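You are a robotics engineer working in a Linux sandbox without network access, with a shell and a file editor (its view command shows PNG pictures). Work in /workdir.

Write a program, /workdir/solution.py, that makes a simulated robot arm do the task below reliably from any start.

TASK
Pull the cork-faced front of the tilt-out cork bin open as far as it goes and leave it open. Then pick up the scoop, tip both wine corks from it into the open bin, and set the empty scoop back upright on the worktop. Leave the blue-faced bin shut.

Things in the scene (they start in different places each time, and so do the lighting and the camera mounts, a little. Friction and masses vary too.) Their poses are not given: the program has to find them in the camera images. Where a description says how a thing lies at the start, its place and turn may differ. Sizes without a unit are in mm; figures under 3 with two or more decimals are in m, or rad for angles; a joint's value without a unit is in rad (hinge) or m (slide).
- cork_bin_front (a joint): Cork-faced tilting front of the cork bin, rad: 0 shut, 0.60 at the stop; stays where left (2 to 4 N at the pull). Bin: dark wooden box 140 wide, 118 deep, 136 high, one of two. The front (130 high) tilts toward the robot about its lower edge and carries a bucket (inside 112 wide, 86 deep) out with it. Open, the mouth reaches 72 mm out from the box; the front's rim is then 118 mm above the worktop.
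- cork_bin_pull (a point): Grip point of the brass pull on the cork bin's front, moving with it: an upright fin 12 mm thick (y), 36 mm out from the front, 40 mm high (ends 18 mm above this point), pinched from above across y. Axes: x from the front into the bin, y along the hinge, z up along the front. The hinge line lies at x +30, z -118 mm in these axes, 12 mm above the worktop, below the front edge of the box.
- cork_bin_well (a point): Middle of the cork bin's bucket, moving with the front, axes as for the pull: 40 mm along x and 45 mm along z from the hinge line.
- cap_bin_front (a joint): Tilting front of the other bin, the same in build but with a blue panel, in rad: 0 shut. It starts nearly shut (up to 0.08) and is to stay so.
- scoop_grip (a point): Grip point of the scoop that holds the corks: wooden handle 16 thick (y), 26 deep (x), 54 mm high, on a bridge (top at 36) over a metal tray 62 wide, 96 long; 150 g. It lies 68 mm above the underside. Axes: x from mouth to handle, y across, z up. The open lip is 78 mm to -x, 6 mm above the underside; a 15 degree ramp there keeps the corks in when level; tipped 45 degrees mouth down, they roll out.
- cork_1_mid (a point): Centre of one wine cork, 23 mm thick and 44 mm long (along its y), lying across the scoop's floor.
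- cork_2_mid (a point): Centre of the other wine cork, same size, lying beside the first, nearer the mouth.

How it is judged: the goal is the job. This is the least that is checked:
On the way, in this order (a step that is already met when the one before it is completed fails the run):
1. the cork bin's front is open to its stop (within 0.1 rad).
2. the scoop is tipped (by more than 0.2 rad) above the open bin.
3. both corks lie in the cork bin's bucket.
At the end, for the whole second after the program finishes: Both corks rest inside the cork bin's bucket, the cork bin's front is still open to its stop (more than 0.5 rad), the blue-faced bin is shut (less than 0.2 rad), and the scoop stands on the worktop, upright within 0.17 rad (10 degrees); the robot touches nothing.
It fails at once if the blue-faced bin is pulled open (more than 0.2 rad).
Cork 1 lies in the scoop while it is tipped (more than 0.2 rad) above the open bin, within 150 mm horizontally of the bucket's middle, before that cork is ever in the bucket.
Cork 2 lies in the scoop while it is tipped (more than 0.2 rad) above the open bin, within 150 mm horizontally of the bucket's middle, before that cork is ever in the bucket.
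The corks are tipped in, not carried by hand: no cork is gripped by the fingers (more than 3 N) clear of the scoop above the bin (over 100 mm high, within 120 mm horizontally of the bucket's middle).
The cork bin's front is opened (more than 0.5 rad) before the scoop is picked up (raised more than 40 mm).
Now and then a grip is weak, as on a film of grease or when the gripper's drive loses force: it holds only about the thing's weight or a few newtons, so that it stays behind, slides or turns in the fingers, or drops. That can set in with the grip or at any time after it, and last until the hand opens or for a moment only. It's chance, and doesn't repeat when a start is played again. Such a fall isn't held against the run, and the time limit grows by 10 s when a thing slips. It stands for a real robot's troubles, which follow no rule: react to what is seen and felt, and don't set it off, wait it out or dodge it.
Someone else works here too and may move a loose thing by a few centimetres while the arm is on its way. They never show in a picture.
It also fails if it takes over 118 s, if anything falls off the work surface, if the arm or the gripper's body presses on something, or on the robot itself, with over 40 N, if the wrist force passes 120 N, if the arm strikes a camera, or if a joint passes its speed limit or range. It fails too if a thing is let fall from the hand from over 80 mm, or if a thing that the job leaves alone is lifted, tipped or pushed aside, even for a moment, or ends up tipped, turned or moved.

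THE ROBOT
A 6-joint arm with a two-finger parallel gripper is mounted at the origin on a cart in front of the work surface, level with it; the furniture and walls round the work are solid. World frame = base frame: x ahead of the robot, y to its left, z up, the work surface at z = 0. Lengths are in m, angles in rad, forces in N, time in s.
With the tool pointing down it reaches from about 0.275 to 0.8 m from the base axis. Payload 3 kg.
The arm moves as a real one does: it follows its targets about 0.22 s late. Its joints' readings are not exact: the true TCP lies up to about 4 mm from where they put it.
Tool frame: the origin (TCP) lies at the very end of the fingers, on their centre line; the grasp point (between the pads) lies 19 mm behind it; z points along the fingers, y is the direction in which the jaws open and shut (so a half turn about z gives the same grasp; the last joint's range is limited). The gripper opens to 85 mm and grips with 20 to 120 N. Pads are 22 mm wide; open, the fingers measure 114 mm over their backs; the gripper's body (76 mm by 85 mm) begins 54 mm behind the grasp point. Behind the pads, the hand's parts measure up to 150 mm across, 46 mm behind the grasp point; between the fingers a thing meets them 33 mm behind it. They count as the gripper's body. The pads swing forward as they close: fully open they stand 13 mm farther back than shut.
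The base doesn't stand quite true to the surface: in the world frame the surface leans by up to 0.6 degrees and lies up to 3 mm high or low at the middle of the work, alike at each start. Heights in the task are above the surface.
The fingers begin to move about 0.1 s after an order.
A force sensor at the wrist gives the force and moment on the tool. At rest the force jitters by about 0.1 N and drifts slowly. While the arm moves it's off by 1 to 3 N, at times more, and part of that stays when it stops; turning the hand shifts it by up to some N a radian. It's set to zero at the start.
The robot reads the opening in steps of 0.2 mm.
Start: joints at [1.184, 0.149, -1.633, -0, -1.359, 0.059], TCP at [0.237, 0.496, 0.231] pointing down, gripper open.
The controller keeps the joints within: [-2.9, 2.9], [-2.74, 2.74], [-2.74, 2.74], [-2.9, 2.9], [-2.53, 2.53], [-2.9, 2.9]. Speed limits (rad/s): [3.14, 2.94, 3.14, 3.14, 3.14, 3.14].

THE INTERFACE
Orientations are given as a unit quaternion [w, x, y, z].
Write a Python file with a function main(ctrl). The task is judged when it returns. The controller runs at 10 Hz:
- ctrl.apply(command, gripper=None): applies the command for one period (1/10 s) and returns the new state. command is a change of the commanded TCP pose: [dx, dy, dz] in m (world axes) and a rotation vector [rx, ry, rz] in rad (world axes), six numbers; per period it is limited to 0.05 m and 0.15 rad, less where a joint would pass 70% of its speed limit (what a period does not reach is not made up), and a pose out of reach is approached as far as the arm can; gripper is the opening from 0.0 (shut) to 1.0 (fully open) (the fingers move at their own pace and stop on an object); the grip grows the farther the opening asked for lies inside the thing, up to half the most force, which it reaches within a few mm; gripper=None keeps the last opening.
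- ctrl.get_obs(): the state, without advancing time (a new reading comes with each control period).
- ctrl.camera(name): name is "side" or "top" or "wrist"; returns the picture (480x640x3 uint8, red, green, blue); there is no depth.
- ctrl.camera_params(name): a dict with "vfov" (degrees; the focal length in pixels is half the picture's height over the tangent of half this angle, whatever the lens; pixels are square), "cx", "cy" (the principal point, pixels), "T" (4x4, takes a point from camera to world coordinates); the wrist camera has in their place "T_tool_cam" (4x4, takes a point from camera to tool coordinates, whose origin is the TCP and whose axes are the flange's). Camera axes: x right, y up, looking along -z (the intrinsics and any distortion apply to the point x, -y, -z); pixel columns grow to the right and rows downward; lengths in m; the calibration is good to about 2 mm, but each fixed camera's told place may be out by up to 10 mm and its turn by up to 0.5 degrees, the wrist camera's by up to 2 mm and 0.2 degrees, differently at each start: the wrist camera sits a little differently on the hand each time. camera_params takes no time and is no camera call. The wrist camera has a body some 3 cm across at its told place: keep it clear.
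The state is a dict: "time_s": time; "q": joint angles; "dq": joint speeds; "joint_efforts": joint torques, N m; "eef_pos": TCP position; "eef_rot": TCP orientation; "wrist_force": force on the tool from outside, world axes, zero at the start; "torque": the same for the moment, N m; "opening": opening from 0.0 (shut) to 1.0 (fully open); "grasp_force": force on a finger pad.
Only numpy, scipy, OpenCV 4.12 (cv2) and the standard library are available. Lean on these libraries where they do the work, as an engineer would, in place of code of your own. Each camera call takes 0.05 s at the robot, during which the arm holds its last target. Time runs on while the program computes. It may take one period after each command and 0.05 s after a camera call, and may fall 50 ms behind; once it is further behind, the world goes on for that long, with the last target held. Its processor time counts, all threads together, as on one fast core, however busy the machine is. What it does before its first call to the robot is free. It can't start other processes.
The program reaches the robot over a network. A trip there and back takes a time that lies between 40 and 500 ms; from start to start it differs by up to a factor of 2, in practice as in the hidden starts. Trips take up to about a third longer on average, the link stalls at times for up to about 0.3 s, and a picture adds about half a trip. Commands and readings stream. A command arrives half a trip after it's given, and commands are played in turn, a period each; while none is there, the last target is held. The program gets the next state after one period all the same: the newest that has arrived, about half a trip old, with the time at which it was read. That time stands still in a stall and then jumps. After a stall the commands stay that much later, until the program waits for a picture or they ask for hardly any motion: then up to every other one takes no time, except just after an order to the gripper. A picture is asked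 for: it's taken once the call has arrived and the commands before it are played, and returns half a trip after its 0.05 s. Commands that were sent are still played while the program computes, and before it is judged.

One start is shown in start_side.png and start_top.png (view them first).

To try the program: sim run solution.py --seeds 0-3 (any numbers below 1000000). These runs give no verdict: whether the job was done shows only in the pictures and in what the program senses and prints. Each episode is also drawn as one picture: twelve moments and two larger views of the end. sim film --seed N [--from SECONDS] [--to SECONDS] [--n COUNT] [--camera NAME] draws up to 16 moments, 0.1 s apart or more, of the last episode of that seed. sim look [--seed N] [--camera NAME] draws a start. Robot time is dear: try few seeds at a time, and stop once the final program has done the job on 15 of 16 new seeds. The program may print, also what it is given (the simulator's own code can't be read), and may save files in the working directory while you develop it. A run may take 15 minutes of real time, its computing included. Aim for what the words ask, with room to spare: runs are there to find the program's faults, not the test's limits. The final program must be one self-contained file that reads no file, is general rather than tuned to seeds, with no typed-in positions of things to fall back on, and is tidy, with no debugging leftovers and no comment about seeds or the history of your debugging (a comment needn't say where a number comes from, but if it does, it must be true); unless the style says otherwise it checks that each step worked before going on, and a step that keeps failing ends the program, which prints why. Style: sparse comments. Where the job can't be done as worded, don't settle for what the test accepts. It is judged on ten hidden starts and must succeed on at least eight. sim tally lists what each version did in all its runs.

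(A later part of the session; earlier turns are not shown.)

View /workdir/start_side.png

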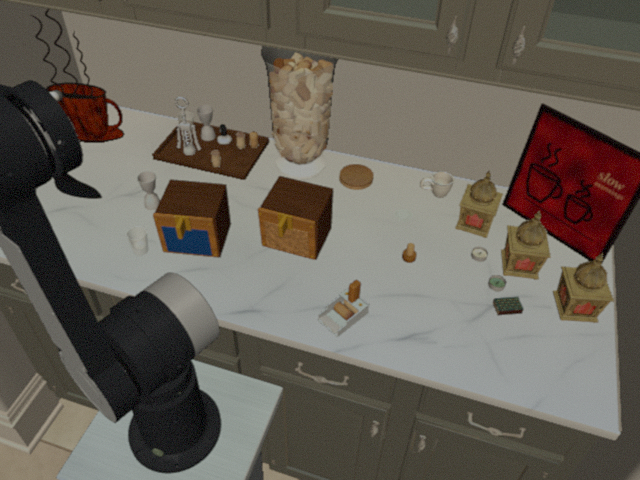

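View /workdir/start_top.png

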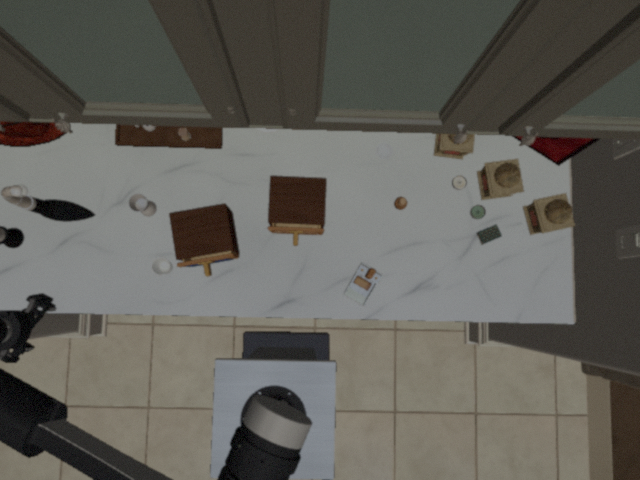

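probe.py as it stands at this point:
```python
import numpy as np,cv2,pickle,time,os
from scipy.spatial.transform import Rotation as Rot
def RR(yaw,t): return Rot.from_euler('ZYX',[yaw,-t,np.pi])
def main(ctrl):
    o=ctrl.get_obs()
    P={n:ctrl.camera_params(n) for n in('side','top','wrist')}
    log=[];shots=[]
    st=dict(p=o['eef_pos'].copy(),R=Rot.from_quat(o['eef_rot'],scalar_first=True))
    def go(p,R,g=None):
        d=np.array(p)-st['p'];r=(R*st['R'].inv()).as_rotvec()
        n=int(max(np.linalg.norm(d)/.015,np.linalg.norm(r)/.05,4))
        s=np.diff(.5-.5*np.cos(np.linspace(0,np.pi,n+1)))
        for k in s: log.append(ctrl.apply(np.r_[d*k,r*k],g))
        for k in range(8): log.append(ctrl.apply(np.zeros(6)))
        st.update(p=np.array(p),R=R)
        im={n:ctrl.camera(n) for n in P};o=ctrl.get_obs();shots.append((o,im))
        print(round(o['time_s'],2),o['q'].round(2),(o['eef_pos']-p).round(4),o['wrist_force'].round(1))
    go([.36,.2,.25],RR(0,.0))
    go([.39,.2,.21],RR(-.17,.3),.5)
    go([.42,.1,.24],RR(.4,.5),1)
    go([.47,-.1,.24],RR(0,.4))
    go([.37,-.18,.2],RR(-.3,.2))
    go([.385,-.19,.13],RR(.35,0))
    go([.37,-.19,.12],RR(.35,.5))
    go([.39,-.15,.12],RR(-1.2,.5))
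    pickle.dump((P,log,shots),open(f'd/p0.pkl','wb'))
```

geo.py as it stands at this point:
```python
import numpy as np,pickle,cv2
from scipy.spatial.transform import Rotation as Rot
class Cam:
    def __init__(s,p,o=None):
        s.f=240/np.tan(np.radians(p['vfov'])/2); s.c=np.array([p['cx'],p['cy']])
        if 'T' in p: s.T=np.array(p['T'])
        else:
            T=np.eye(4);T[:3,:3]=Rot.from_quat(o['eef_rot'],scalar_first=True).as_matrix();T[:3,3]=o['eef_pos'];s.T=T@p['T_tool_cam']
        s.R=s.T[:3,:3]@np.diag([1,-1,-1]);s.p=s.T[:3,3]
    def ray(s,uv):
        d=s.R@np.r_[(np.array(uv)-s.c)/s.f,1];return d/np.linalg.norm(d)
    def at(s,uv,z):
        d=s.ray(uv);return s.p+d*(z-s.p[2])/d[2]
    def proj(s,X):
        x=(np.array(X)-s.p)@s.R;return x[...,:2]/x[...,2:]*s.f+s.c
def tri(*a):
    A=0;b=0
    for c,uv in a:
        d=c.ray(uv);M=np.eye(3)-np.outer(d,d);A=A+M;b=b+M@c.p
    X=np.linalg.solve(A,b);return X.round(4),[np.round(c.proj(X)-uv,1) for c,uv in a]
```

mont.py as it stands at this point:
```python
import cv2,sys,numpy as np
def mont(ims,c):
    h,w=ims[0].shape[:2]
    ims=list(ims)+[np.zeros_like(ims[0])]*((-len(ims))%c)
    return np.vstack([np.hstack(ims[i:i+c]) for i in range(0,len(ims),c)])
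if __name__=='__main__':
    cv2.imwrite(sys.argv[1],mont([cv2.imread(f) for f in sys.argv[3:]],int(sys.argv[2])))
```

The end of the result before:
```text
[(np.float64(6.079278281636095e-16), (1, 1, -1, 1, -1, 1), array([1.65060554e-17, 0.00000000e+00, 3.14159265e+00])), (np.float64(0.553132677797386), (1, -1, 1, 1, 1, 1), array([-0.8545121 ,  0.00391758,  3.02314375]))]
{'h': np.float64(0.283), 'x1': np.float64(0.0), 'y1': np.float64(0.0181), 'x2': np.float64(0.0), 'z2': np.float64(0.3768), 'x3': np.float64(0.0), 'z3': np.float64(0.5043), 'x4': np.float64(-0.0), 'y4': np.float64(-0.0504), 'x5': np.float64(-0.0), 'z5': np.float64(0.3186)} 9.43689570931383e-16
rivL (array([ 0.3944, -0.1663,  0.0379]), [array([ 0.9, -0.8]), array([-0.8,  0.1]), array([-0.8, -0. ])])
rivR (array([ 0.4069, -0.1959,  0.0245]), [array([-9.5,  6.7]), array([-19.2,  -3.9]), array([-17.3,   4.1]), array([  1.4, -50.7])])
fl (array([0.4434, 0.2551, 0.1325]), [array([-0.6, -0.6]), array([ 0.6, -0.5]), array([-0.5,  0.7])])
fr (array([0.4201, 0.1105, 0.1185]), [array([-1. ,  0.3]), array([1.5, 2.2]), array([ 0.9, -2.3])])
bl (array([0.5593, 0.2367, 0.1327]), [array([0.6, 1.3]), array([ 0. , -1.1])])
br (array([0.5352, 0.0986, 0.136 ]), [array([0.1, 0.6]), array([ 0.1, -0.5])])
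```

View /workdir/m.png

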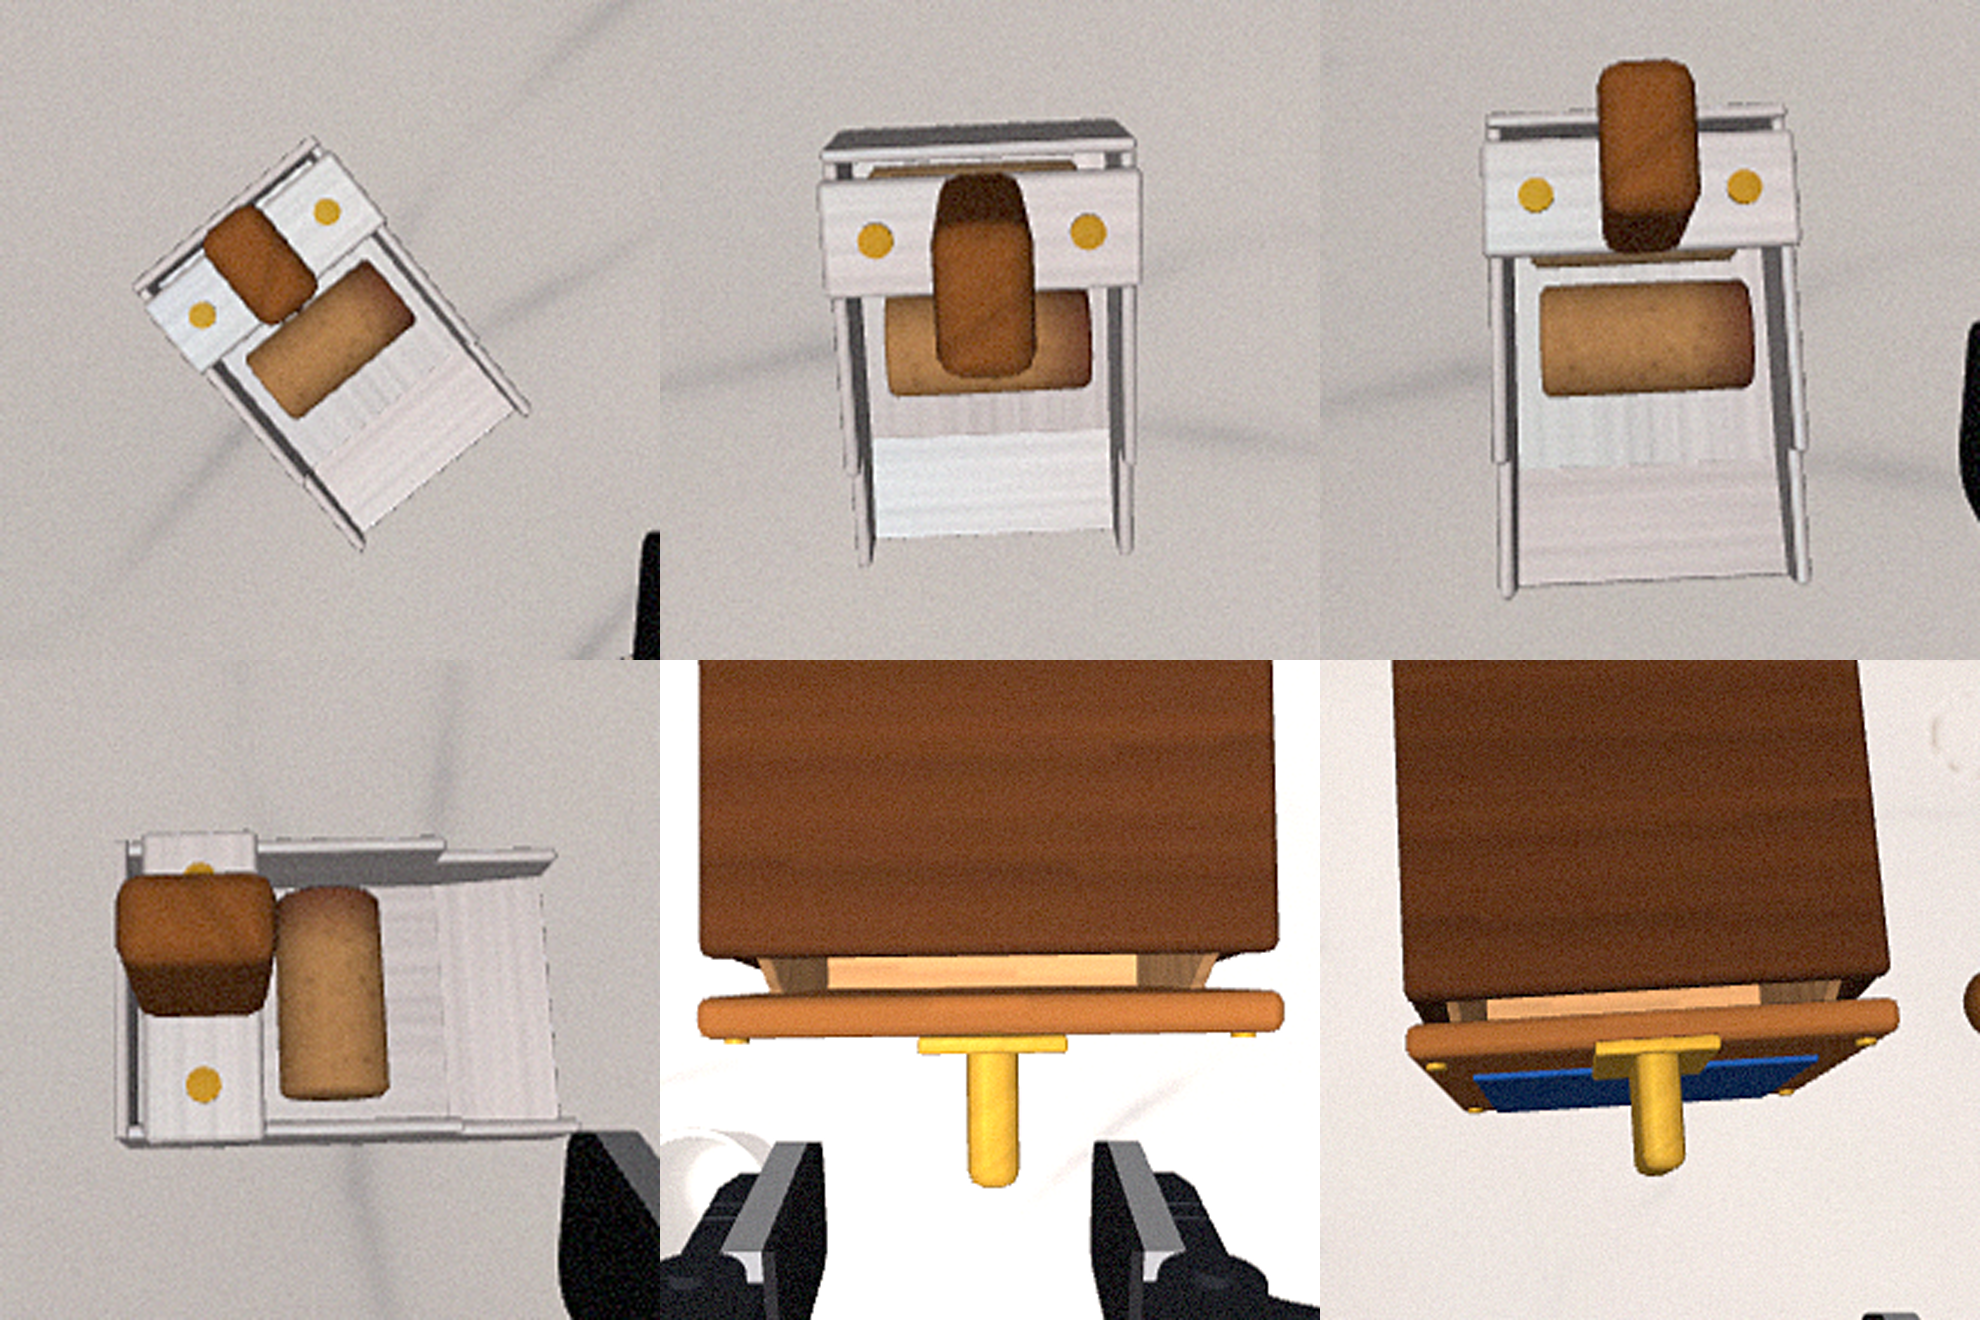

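```bash
cd /workdir; cat > probe.py <<'E'
import pickle
def main(ctrl):
    o=ctrl.get_obs()
    P={n:ctrl.camera_params(n) for n in('side','top','wrist')}
    I={n:ctrl.camera(n) for n in ('side','top')}
    k=int(abs(P['top']['T'][0][3])*1e7);print(k)
    pickle.dump((o,P,I),open(f'd/start_{k}.pkl','wb'))
E
sim run probe.py --seeds 2-15 | grep -v -e peaks -e printed | paste - -; cat > t.py <<'E'
from geo import *
P,log,S=pickle.load(open('d/p0.pkl','rb'))
C=[Cam(P['wrist'],o) for o,i in S]
H=[cv2.cvtColor(cv2.GaussianBlur(i['wrist'],(0,0),1).astype('f4')/255,cv2.COLOR_RGB2HSV) for o,i in S]
for n,(u,v) in dict(lid=(970,100),front=(900,240),fin=(976,290),fin2=(1465,295),rivet=(1571,695),rivet2=(937,715),handle=(1608,720),hside=(1608,680),cork=(325,1273),cork2=(1582,730),bucket=(970,221),table=(700,100),tray=(1610,775),blue=(390,687),finger=(880,350)).items():print(n,H[u//640+3*(v//480)][v%480,u%640].round(2))
cr=[(4,340,240,110),(5,330,245,110),(6,338,310,110),(7,365,260,110),(1,335,230,140),(3,355,170,140)]
def t(*a):
    L=[]
    for u,v in a:
        k,a_,b,r=cr[u//660+3*(v//660)];L.append((C[k],np.array([a_-r,b-r])+(np.array([u%660,v%660])+.5)*r/330-.5))
    return tri(*L)
l=t((202,315),(875,240),(1536,194));r=t((327,211),(1088,231),(1744,186));print(l,r,np.linalg.norm(l[0]-r[0]))
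m=(l[0]+r[0])/2;y=l[0]-r[0];R=Rot.from_euler('z',np.arctan2(-y[0],y[1]));m[2]-=.0365
for n,a in dict(tipL=[(363,548),(866,564),(1507,596),(578,1126)],tipR=[(528,413),(1126,552),(1803,580),(555,853)],backL=[(136,288),(822,153),(1486,116)],backR=[(313,138),(1137,139),(1784,105)],stepL=[(305,478),(850,472),(1498,461),(461,1121)],brFL=[(195,372),(825,297),(1484,257),(264,1140)],brBL=[(146,308),(820,183),(1483,143),(146,1142)]).items():
    X,e=t(*a);print(n,R.inv().apply(X-m).round(4),np.abs(e).max())
for n,uv in dict(fl=(212,215),fr=(457,212),bl=(211,13),br=(453,11)).items():print(n,C[1].at(uv,.135))
for n,uv in dict(pl=(305,252),pr=(368,251),pf=(336,256),tip=(336,314),fl=(325,285),fr=(347,285)).items():print(n,C[1].at(uv,.144))
E
python3 t.py
```

```text
seed 2: ran (2.66 s)	    3442727
seed 3: ran (2.78 s)	    3590241
seed 4: ran (2.55 s)	    3569828
seed 5: ran (2.18 s)	    3318105
seed 6: ran (2.61 s)	    3379310
seed 7: ran (2.73 s)	    3540060
seed 8: ran (2.6 s)	    3319390
seed 9: ran (2.57 s)	    3311751
seed 10: ran (2.47 s)	    3460833
seed 11: ran (2.21 s)	    3317281
seed 12: ran (2.53 s)	    3361875
seed 13: ran (2.24 s)	    3577223
seed 14: ran (2.36 s)	    3321531
seed 15: ran (2.3 s)	    3389501
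14 run	
lid [21.7   0.69  0.27]
front [26.59  0.7   0.49]
fin [40.    0.75  0.65]
fin2 [39.27  0.72  0.3 ]
rivet [40.    0.78  0.47]
rivet2 [41.86  0.72  0.47]
handle [26.18  0.72  0.3 ]
hside [24.44  0.77  0.14]
cork [29.45  0.54  0.4 ]
cork2 [29.47  0.55  0.41]
bucket [28.19  0.53  0.62]
table [17.14  0.05  0.61]
tray [0.   0.   0.52]
blue [2.1938e+02 7.4000e-01 1.7000e-01]
finger [2.8e+02 9.0e-02 1.4e-01]
(array([ 0.3947, -0.1663,  0.0383]), [array([ 0.8, -0.8]), array([-1.1,  0.2]), array([-0.4,  0.1])]) (array([ 0.4106, -0.2049,  0.0381]), [array([ 0.6, -0.6]), array([-1.2,  0.2]), array([ 0.2, -0.1])]) 0.041746975938383855
tipL [-0.0776  0.03    0.0192] 2.1
tipR [-0.0771 -0.0289  0.02  ] 1.7
backL [0.0169 0.0304 0.0333] 1.0
backR [ 0.0171 -0.0306  0.0331] 2.0
stepL [-0.051   0.0298  0.0296] 1.7
brFL [-0.011   0.0324  0.0324] 1.7
brBL [0.0117 0.032  0.0315] 2.4
fl [0.44287529 0.25485893 0.135     ]
fr [0.42084817 0.11666286 0.135     ]
bl [0.55871152 0.23649509 0.135     ]
br [0.53609034 0.09813263 0.135     ]
pl [0.41297726 0.2055375  0.144     ]
pr [0.40767102 0.17145406 0.144     ]
pf [0.40794467 0.1891843  0.144     ]
tip [0.37681332 0.19455474 0.144     ]
fl [0.39336569 0.19779599 0.144     ]
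fr [0.39132941 0.18595398 0.144     ]
```

```bash
cd /workdir; cat > solution.py <<'E'
"""Open the cork bin, tip the corks from the scoop into it, and put the scoop back."""
import itertools
from dataclasses import dataclass

import cv2
import numpy as np
from scipy.optimize import least_squares, minimize
from scipy.spatial.transform import Rotation as Rot

cv2.setNumThreads(1)


class Failure(Exception):
    pass


@dataclass
class Pose:
    p: np.ndarray
    R: Rot

    def __mul__(self, other):
        return Pose(self(other.p), self.R * other.R)

    def __call__(self, points):
        return np.asarray(points) @ self.R.as_matrix().T + self.p

    def inv(self):
        return Pose(-self.R.inv().apply(self.p), self.R.inv())

    def shifted(self, offset):
        return Pose(self.p + offset, self.R)

    def at_height(self, z):
        return Pose(np.r_[self.p[:2], z], self.R)

    def step_to(self, other):
        return np.r_[other.p - self.p, (other.R * self.R.inv()).as_rotvec()]

    def stepped(self, step):
        return Pose(self.p + step[:3], Rot.from_rotvec(step[3:]) * self.R)

    @property
    def yaw(self):
        y = self.R.apply([0, 1, 0])
        return np.arctan2(-y[0], y[1])

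    @property
    def slant(self):
        return np.arccos(np.clip(self.R.as_matrix()[2, 2], -1, 1))


def pose(x=0.0, y=0.0, z=0.0, yaw=0.0, tip=0.0):
    """A positive tip leans the frame's z axis toward its -x."""
    return Pose(np.array([x, y, z], float), Rot.from_euler("ZY", [yaw, -tip]))


def block(xs, ys, zs):
    return np.array(list(itertools.product(xs, ys, zs))) / 1000


def cork_at(x):
    turn = np.linspace(0, 2 * np.pi, 10, endpoint=False)
    return np.array([[x + 11.5 * np.cos(a), y, 13.5 + 11.5 * np.sin(a)] for a in turn for y in (-22, 22)]) / 1000


# The hand frame is the tool frame turned over: z runs from the TCP up to the wrist, x to the camera.
FLIP = Pose(np.zeros(3), Rot.from_euler("x", np.pi))
PERIOD = 0.1
STROKE = 0.085
PAD_DEPTH = 0.019
WRIST = np.array([0, 0, 0.319])
SHOULDER = np.array([0, 0, 0.283])
TRAVEL_Z = 0.2

# Bin frame: on the worktop below the middle of the hinge, x into the box.
BOX = block((0, 118), (-70, 70), (0, 136))
LID_Z = 0.135
LID_HALF = np.array([0.059, 0.070])
HINGE_Z = 0.012
STOP = 0.6
# Front frame: on the hinge.
FRONT = block((-11, 0), (-70, 70), (0, 130))
PANEL = block((-12, -11), (-45, 45), (20, 80))
FIN = block((-47, -12), (-6, 6), (97, 135))
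FIN_PLATE = block((-15, -12), (-17, 17), (97, 130))

# Scoop frame: on the underside below the handle, x from mouth to handle.
HANDLE = block((-12.5, 12.5), (-7.5, 7.5), (36, 89))
RIVETS = np.array([[0, 0.021, 0.037], [0, -0.021, 0.037]])
LIP = pose(-0.078, 0, 0.006)
GRIP_Z = 0.065


class View:
    """One picture with its camera geometry and colour masks."""

    def __init__(self, image, params, hand):
        self.hand = hand
        T = np.array(params["T"] if "T" in params else params["T_tool_cam"])
        self.camera = Pose(T[:3, 3], Rot.from_matrix(T[:3, :3])) * FLIP
        if "T" not in params:
            self.camera = hand * FLIP * self.camera
        self.to_camera = self.camera.inv()
        self.focal = image.shape[0] / 2 / np.tan(np.radians(params["vfov"]) / 2)
        self.centre = np.array([params["cx"], params["cy"]])

        rgb = cv2.GaussianBlur(image.astype(np.float32) / 255, (0, 0), 0.9)
        some = rgb[::6, ::6].reshape(-1, 3)
        pale = some[some.min(1) > 0.75 * some.max(1)]
        white = np.median(pale[pale[:, 1] >= np.percentile(pale[:, 1], 70)], axis=0)
        hue, sat, self.value = cv2.split(cv2.cvtColor(rgb / white, cv2.COLOR_RGB2HSV))
        self.hue, self.sat = hue, sat
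        lit = self.value > 0.11
        self.warm = lit & (sat > 0.27) & ((hue < 60) | (hue > 345))
        self.brass = lit & (sat > 0.45) & (hue > 35) & (hue < 56)
        self.blue = lit & (sat > 0.4) & (hue > 195) & (hue < 250)

    def project(self, points):
        seen = self.to_camera(points)
        return seen[..., :2] / seen[..., 2:] * self.focal + self.centre

    def rays(self, pixels):
        flat = (np.reshape(pixels, (-1, 2)) - self.centre) / self.focal
        return self.camera.R.apply(np.c_[flat, np.ones(len(flat))])

    def on_plane(self, pixels, z):
        rays = self.rays(pixels)
        return self.camera.p + rays * (z - self.camera.p[2]) / rays[:, 2:]

    def cut(self, layer, parts, margin=0):
        """The outline of some convex parts, and the same window of an image layer."""
        corners = [self.project(part) for part in parts]
        every, size = np.vstack(corners), np.array(layer.shape[::-1])
        low = np.clip(every.min(0) - margin, 0, size - 1).astype(int)
        high = np.clip(every.max(0) + margin + 2, low + 1, size).astype(int)
        window = layer[low[1]:high[1], low[0]:high[0]]
        drawn = np.zeros(window.shape, np.uint8)
        for points in corners:
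            hull = cv2.convexHull(np.int32((points - low) * 16))
            cv2.fillConvexPoly(drawn, hull, 255, cv2.LINE_AA, 4)
        return drawn.astype(np.float32) / 255, window

    def share(self, layer, parts):
        drawn, window = self.cut(layer, parts)
        return float((drawn * window).sum() / max(drawn.sum(), 1))

    def match(self, mask, parts, margin):
        """Intersection over union of the parts' outline and the mask close to it."""
        drawn, window = self.cut(mask, parts, margin)
        near = cv2.dilate(drawn, np.ones((2 * margin + 1,) * 2, np.uint8))
        both = (drawn * window).sum()
        return float(both / max(drawn.sum() + (near * window).sum() - both, 1))


def blobs(mask, least, most):
    _, _, stats, centres = cv2.connectedComponentsWithStats(mask.astype(np.uint8))
    return [(c, s[4]) for c, s in zip(centres[1:], stats[1:]) if least <= s[4] <= most]


def climb(score, start, steps, tries=80):
    simplex = np.vstack([start, start + np.diag(steps)])
    best = minimize(lambda v: -score(v), start, method="Nelder-Mead",
                    options={"initial_simplex": simplex, "maxfev": tries})
    return -best.fun, best.x


def front_of(box, angle):
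    return box * pose(z=HINGE_Z, tip=angle)


def find_bins(top, side):
    """Rough poses of the cork bin and the blue bin."""
    cell = 0.005
    grid = np.stack(np.meshgrid(np.arange(0.25, 0.85, cell), np.arange(-0.7, 0.7, cell), [LID_Z], indexing="ij"), -1)[:, :, 0]
    plan = cv2.remap(top.warm.astype(np.float32), top.project(grid).astype(np.float32), None, cv2.INTER_LINEAR)
    filled = cv2.blur(plan, (23, 23)) + 0.2 * cv2.blur(plan, (31, 31))

    def placed(v):
        return pose(v[0], v[1], 0, v[2]) * pose(-LID_HALF[0])

    def score(v):
        box = placed(v)
        front = front_of(box, 0.04)
        return top.match(top.warm, [box(BOX), front(FRONT), front(FIN)], 5) + 0.15 * top.share(top.brass, [front(FIN)])

    found = []
    while filled.max() > 0.8 and len(found) < 5:
        row, col = np.unravel_index(filled.argmax(), filled.shape)
        cv2.circle(filled, (int(col), int(row)), int(0.12 / cell), 0, -1)
        start = max((np.r_[grid[row, col, :2], yaw] for yaw in np.arange(-0.9, 0.91, 0.1)), key=score)
        found.append(climb(score, start, [0.01, 0.01, 0.1]))
    boxes = [placed(v) for fit, v in sorted(found, key=lambda f: -f[0])[:2] if fit > 0.65]
    if len(boxes) < 2:
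        return None
    blue = [side.share(side.blue, [front_of(box, 0.04)(PANEL)]) for box in boxes]
    print("DBG bins", [round(f[0], 2) for f in found], np.round(blue, 2))
    if abs(blue[0] - blue[1]) < 0.15:
        return None
    return [boxes[i] for i in np.argsort(blue)]


def fit_lid(view, box):
    """The bin's pose from the outline of its lid in a wrist picture."""
    shade = view.share(view.value, [box(block((25, 95), (-45, 45), (135, 136)))])
    lid = view.warm & (view.value > 0.68 * shade) & (view.value < 1.38 * shade)
    lid = cv2.morphologyEx(cv2.medianBlur(lid.astype(np.uint8), 5), cv2.MORPH_OPEN, np.ones((15, 15), np.uint8))
    middle = box * pose(LID_HALF[0], 0, LID_Z)
    outlines = [c for c in cv2.findContours(lid, cv2.RETR_EXTERNAL, cv2.CHAIN_APPROX_NONE)[0]
                if cv2.pointPolygonTest(c, view.project(middle.p).tolist(), False) > 0]
    if not outlines:
        return None
    pixels = outlines[0][::3, 0]

    def misfit(v):
        local = pose(*v).inv()(view.on_plane(pixels, v[2]))
        return np.r_[(np.abs(local[:, :2]) - LID_HALF + 0.0005).max(1), 0.3 * (v[2] - LID_Z)]

    v = np.r_[middle.p, box.yaw]
    for scale in (0.005, 0.001):
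        v = least_squares(misfit, v, loss="cauchy", f_scale=scale, x_scale=[1, 1, 1, 15], max_nfev=30).x
    print("DBG lid", v.round(4), np.mean(np.abs(misfit(v)) < 0.0015))
    if np.mean(np.abs(misfit(v)) < 0.0015) < 0.4 or abs(v[2] - LID_Z) > 0.012:
        return None
    return pose(*v) * pose(-LID_HALF[0], 0, -LID_Z)


def front_angle(view, box):
    def score(v):
        front = front_of(box * pose(y=v[1]), v[0])
        return view.match(view.brass, [front(FIN), front(FIN_PLATE)], 8)

    start = max((np.array([a, 0]) for a in np.arange(0, 0.65, 0.03)), key=score)
    fit, v = climb(score, start, [0.015, 0.001], 40)
    print("DBG front", round(fit, 2), v.round(4))
    return v[0] if fit > 0.4 else None


def scoop_candidates(top, side):
    """Rough poses of whatever looks like the scoop's handle and corks, best first."""
    corks = [cork_at(-23)]

    def fit_in(view, v):
        scoop = pose(v[0], v[1], 0, v[2])
        return view.match(view.warm, [scoop(part) for part in [HANDLE] + corks], 5)

    found = []
    for centre, _ in blobs(cv2.dilate(top.warm.astype(np.uint8), np.ones((5, 5), np.uint8)), 150, 900):
        spot = top.on_plane(centre, 0.04)[0]
        if spot[0] < 0.27 or np.hypot(*spot[:2]) > 0.8:
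            continue
        starts = [np.r_[pose(*spot, yaw)([0.015, 0, 0])[:2], yaw] for yaw in np.arange(-1.2, 1.3, 0.3)]
        above, v = climb(lambda v: fit_in(top, v), max(starts, key=lambda v: fit_in(top, v)), [0.005, 0.005, 0.15], 50)
        beside, _ = climb(lambda xy: fit_in(side, np.r_[xy, v[2]]), v[:2], [0.01, 0.01], 30)
        found.append((above + beside, pose(v[0], v[1], 0, v[2])))
    found.sort(key=lambda f: -f[0])
    print("DBG cands", [(round(f, 2), s.p[:2].round(3), round(s.yaw, 2)) for f, s in found])
    return [scoop for _, scoop in found]


def find_rivets(view, guess):
    """The pose of an upright scoop near the guess, from the two brass rivets on its bridge."""
    spots = []
    for centre, area in blobs(view.brass, 15, 700):
        spot = view.on_plane(centre, guess.p[2] + RIVETS[0, 2])[0]
        width = 2 * np.sqrt(area / np.pi) * view.to_camera(spot)[2] / view.focal
        if 0.0045 < width < 0.009 and np.linalg.norm((spot - guess.p)[:2]) < 0.13:
            spots.append(spot)
    found = []
    for left, right in itertools.permutations(spots, 2):
        across = left - right
        scoop = pose(*(left + right)[:2] / 2, guess.p[2], np.arctan2(-across[0], across[1]))
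        if abs(np.linalg.norm(across) - 2 * RIVETS[0, 1]) < 0.004 and np.cos(scoop.yaw - guess.yaw) > 0:
            found.append((view.share(view.warm, [scoop(HANDLE)]), scoop))
            print("DBG rivets", round(found[-1][0], 2), np.linalg.norm(across).round(4), scoop.p.round(4), round(scoop.yaw, 3))
    fit, scoop = max(found, key=lambda f: f[0], default=(0, None))
    return scoop if fit > 0.7 else None
E
cat > t.py <<'E'
from solution import *
import pickle,time
from mont import mont
ks=[3595214,3543075,3442727,3590241,3569828,3318105,3379310,3540060,3319390,3311751,3460833,3317281,3361875,3577223,3321531,3389501]
out=[]
def dr(im,v,parts,c):
    for p in parts: cv2.polylines(im,[cv2.convexHull(np.int32(v.project(p)*16))],True,c,1,cv2.LINE_AA,4)
if __name__=='__main__':
  for i,k in enumerate(ks):
    o,P,I=pickle.load(open(f'd/start_{k}.pkl','rb'));t=time.time()
    T,S=[View(I[n],P[n],None) for n in('top','side')]
    B=find_bins(T,S);C=scoop_candidates(T,S)
    print(i,[(b.p[:2].round(3),round(b.yaw,2)) for b in B],round(time.time()-t,2))
    for n,v in(('top',T),('side',S)):
        im=I[n][:,:,::-1].copy();dr(im,v,[B[0](BOX)],(0,255,0));dr(im,v,[B[1](BOX)],(255,0,0));dr(im,v,[C[0](HANDLE),C[0](cork_at(-23))],(0,0,255));out.append(im[110:370,90:570])
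  cv2.imwrite('m.png',mont(out,4))
  P,log,S=pickle.load(open('d/p0.pkl','rb'))
  V=[View(i['wrist'],P['wrist'],Pose(o['eef_pos'],Rot.from_quat(o['eef_rot'],scalar_first=True))*FLIP) for o,i in S]
  for k in(1,2):
    b=fit_lid(V[k],pose(.44,.195,0,-.1));front_angle(V[k],b)
  b=fit_lid(V[3],pose(.56,-.12,0,0));front_angle(V[3],b)
  for k in(4,5,6):find_rivets(V[k],pose(.41,-.19,0,.3))
E
python3 t.py | sed 's/np.float64//g;s/array//g'
```

View /workdir/m.png

```text
DBG bins [(0.93), (0.89)] [0.   0.65]
DBG cands [((1.12), ([ 0.407, -0.186]), (0.59)), ((0.82), ([ 0.581, -0.272]), (2.48))]
0 [(([0.439, 0.186]), (-0.16)), (([ 0.568, -0.123]), (0.07))] 0.08
DBG bins [(0.85), (0.87)] [0.   0.67]
DBG cands [((1.17), ([ 0.465, -0.226]), (-0.29)), ((0.82), ([ 0.542, -0.297]), (2.33))]
1 [(([ 0.454, -0.009]), (0.14)), (([0.524, 0.22 ]), (-0.09))] 0.07
DBG bins [(0.92), (0.89)] [0.   0.78]
DBG cands [((1.24), ([ 0.46 , -0.352]), (-0.13)), ((0.83), ([ 0.585, -0.376]), (2.32))]
2 [(([0.504, 0.036]), (-0.14)), (([ 0.56 , -0.184]), (-0.38))] 0.07
DBG bins [(0.91), (0.92)] [0.   0.92]
DBG cands [((1.12), ([ 0.475, -0.379]), (0.44)), ((0.84), ([ 0.602, -0.36 ]), (2.32))]
3 [(([ 0.498, -0.045]), (0.03)), (([0.416, 0.172]), (0.04))] 0.07
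DBG bins [(0.92), (0.9)] [0.   0.03]
DBG cands [((1.13), ([ 0.532, -0.309]), (0.61)), ((0.83), ([ 0.597, -0.309]), (2.33))]
Traceback (most recent call last):
  File "/workdir/t.py", line 13, in <module>
    print(i,[(b.p[:2].round(3),round(b.yaw,2)) for b in B],round(time.time()-t,2))
                                                        ^
TypeError: 'NoneType' object is not iterable
```

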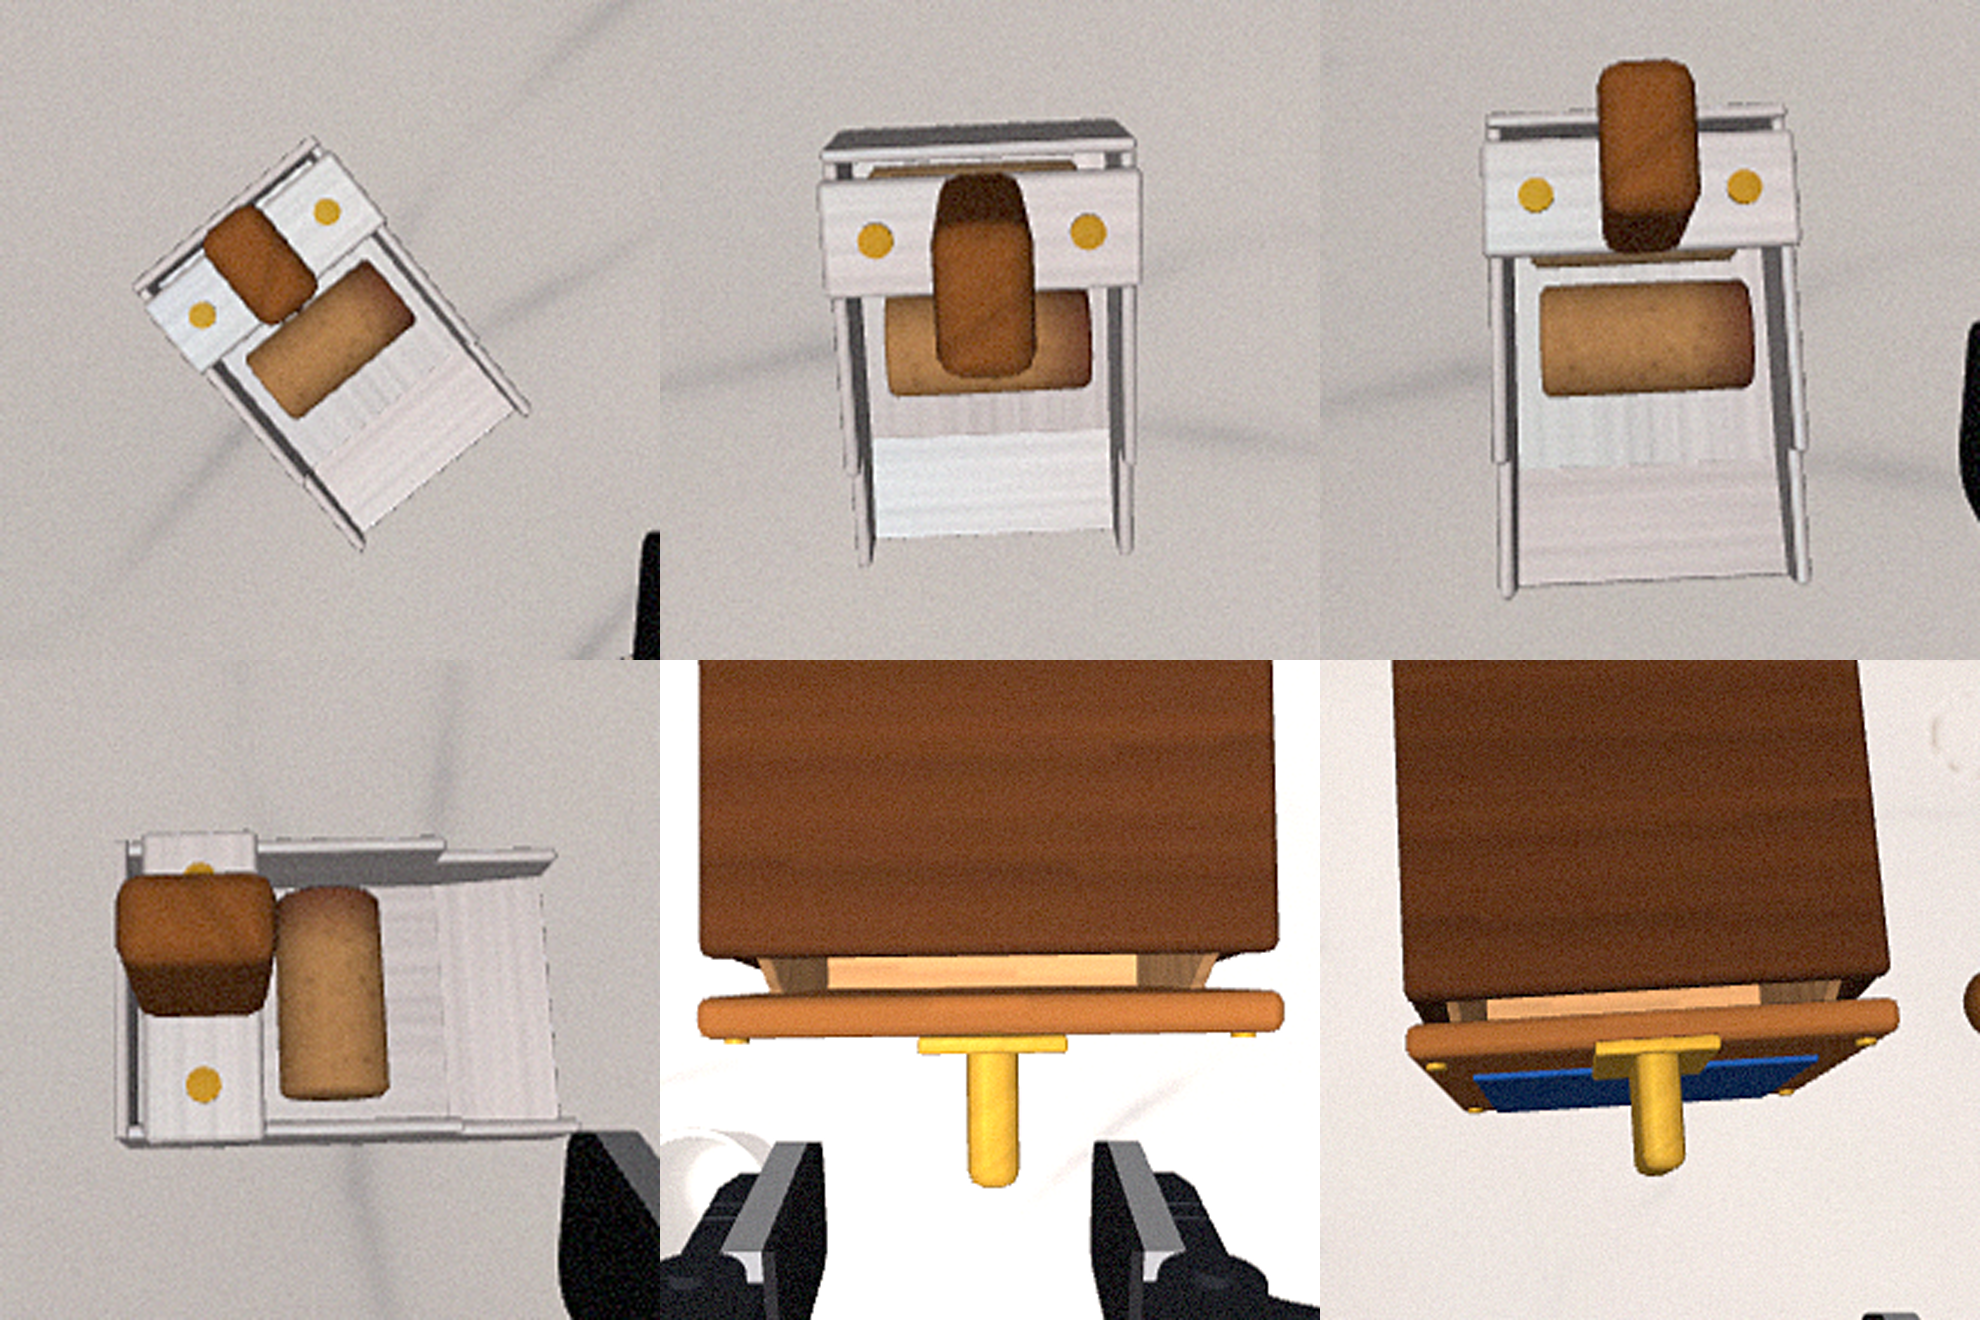

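```bash
cd /workdir; python3 -c "
from t import *
out=[]
for k in ks:
    o,P,I=pickle.load(open(f'd/start_{k}.pkl','rb'));out.append(I['side'][110:370,60:540,::-1])
    v=View(I['side'],P['side'],None);m=(v.sat>.4)&(v.hue>195)&(v.hue<250);m=cv2.erode(m.astype('u1'),np.ones((5,5)))>0;m[300:]=0;m[:,:120]=0;print(m.sum(),np.median(v.value[m]),np.median(v.sat[m]))
cv2.imwrite('m.png',mont(out,4))"
```

View /workdir/m.png

```text
617 0.42171773 0.7540181
404 0.42845315 0.74027
397 0.3880417 0.75114954
522 0.37094104 0.770952
0 nan nan
366 0.30446804 0.7345815
649 0.32508993 0.77774787
622 0.38838148 0.72345734
0 nan nan
0 nan nan
0 nan nan
0 nan nan
281 0.2779593 0.7557514
553 0.4023025 0.7803551
492 0.4547184 0.7716223
546 0.32994765 0.74640715
numpy/_core/fromnumeric.py:3860: RuntimeWarning: Mean of empty slice.
  return _methods._mean(a, axis=axis, dtype=dtype,
numpy/_core/_methods.py:144: RuntimeWarning: invalid value encountered in divide
  ret = ret.dtype.type(ret / rcount)
```

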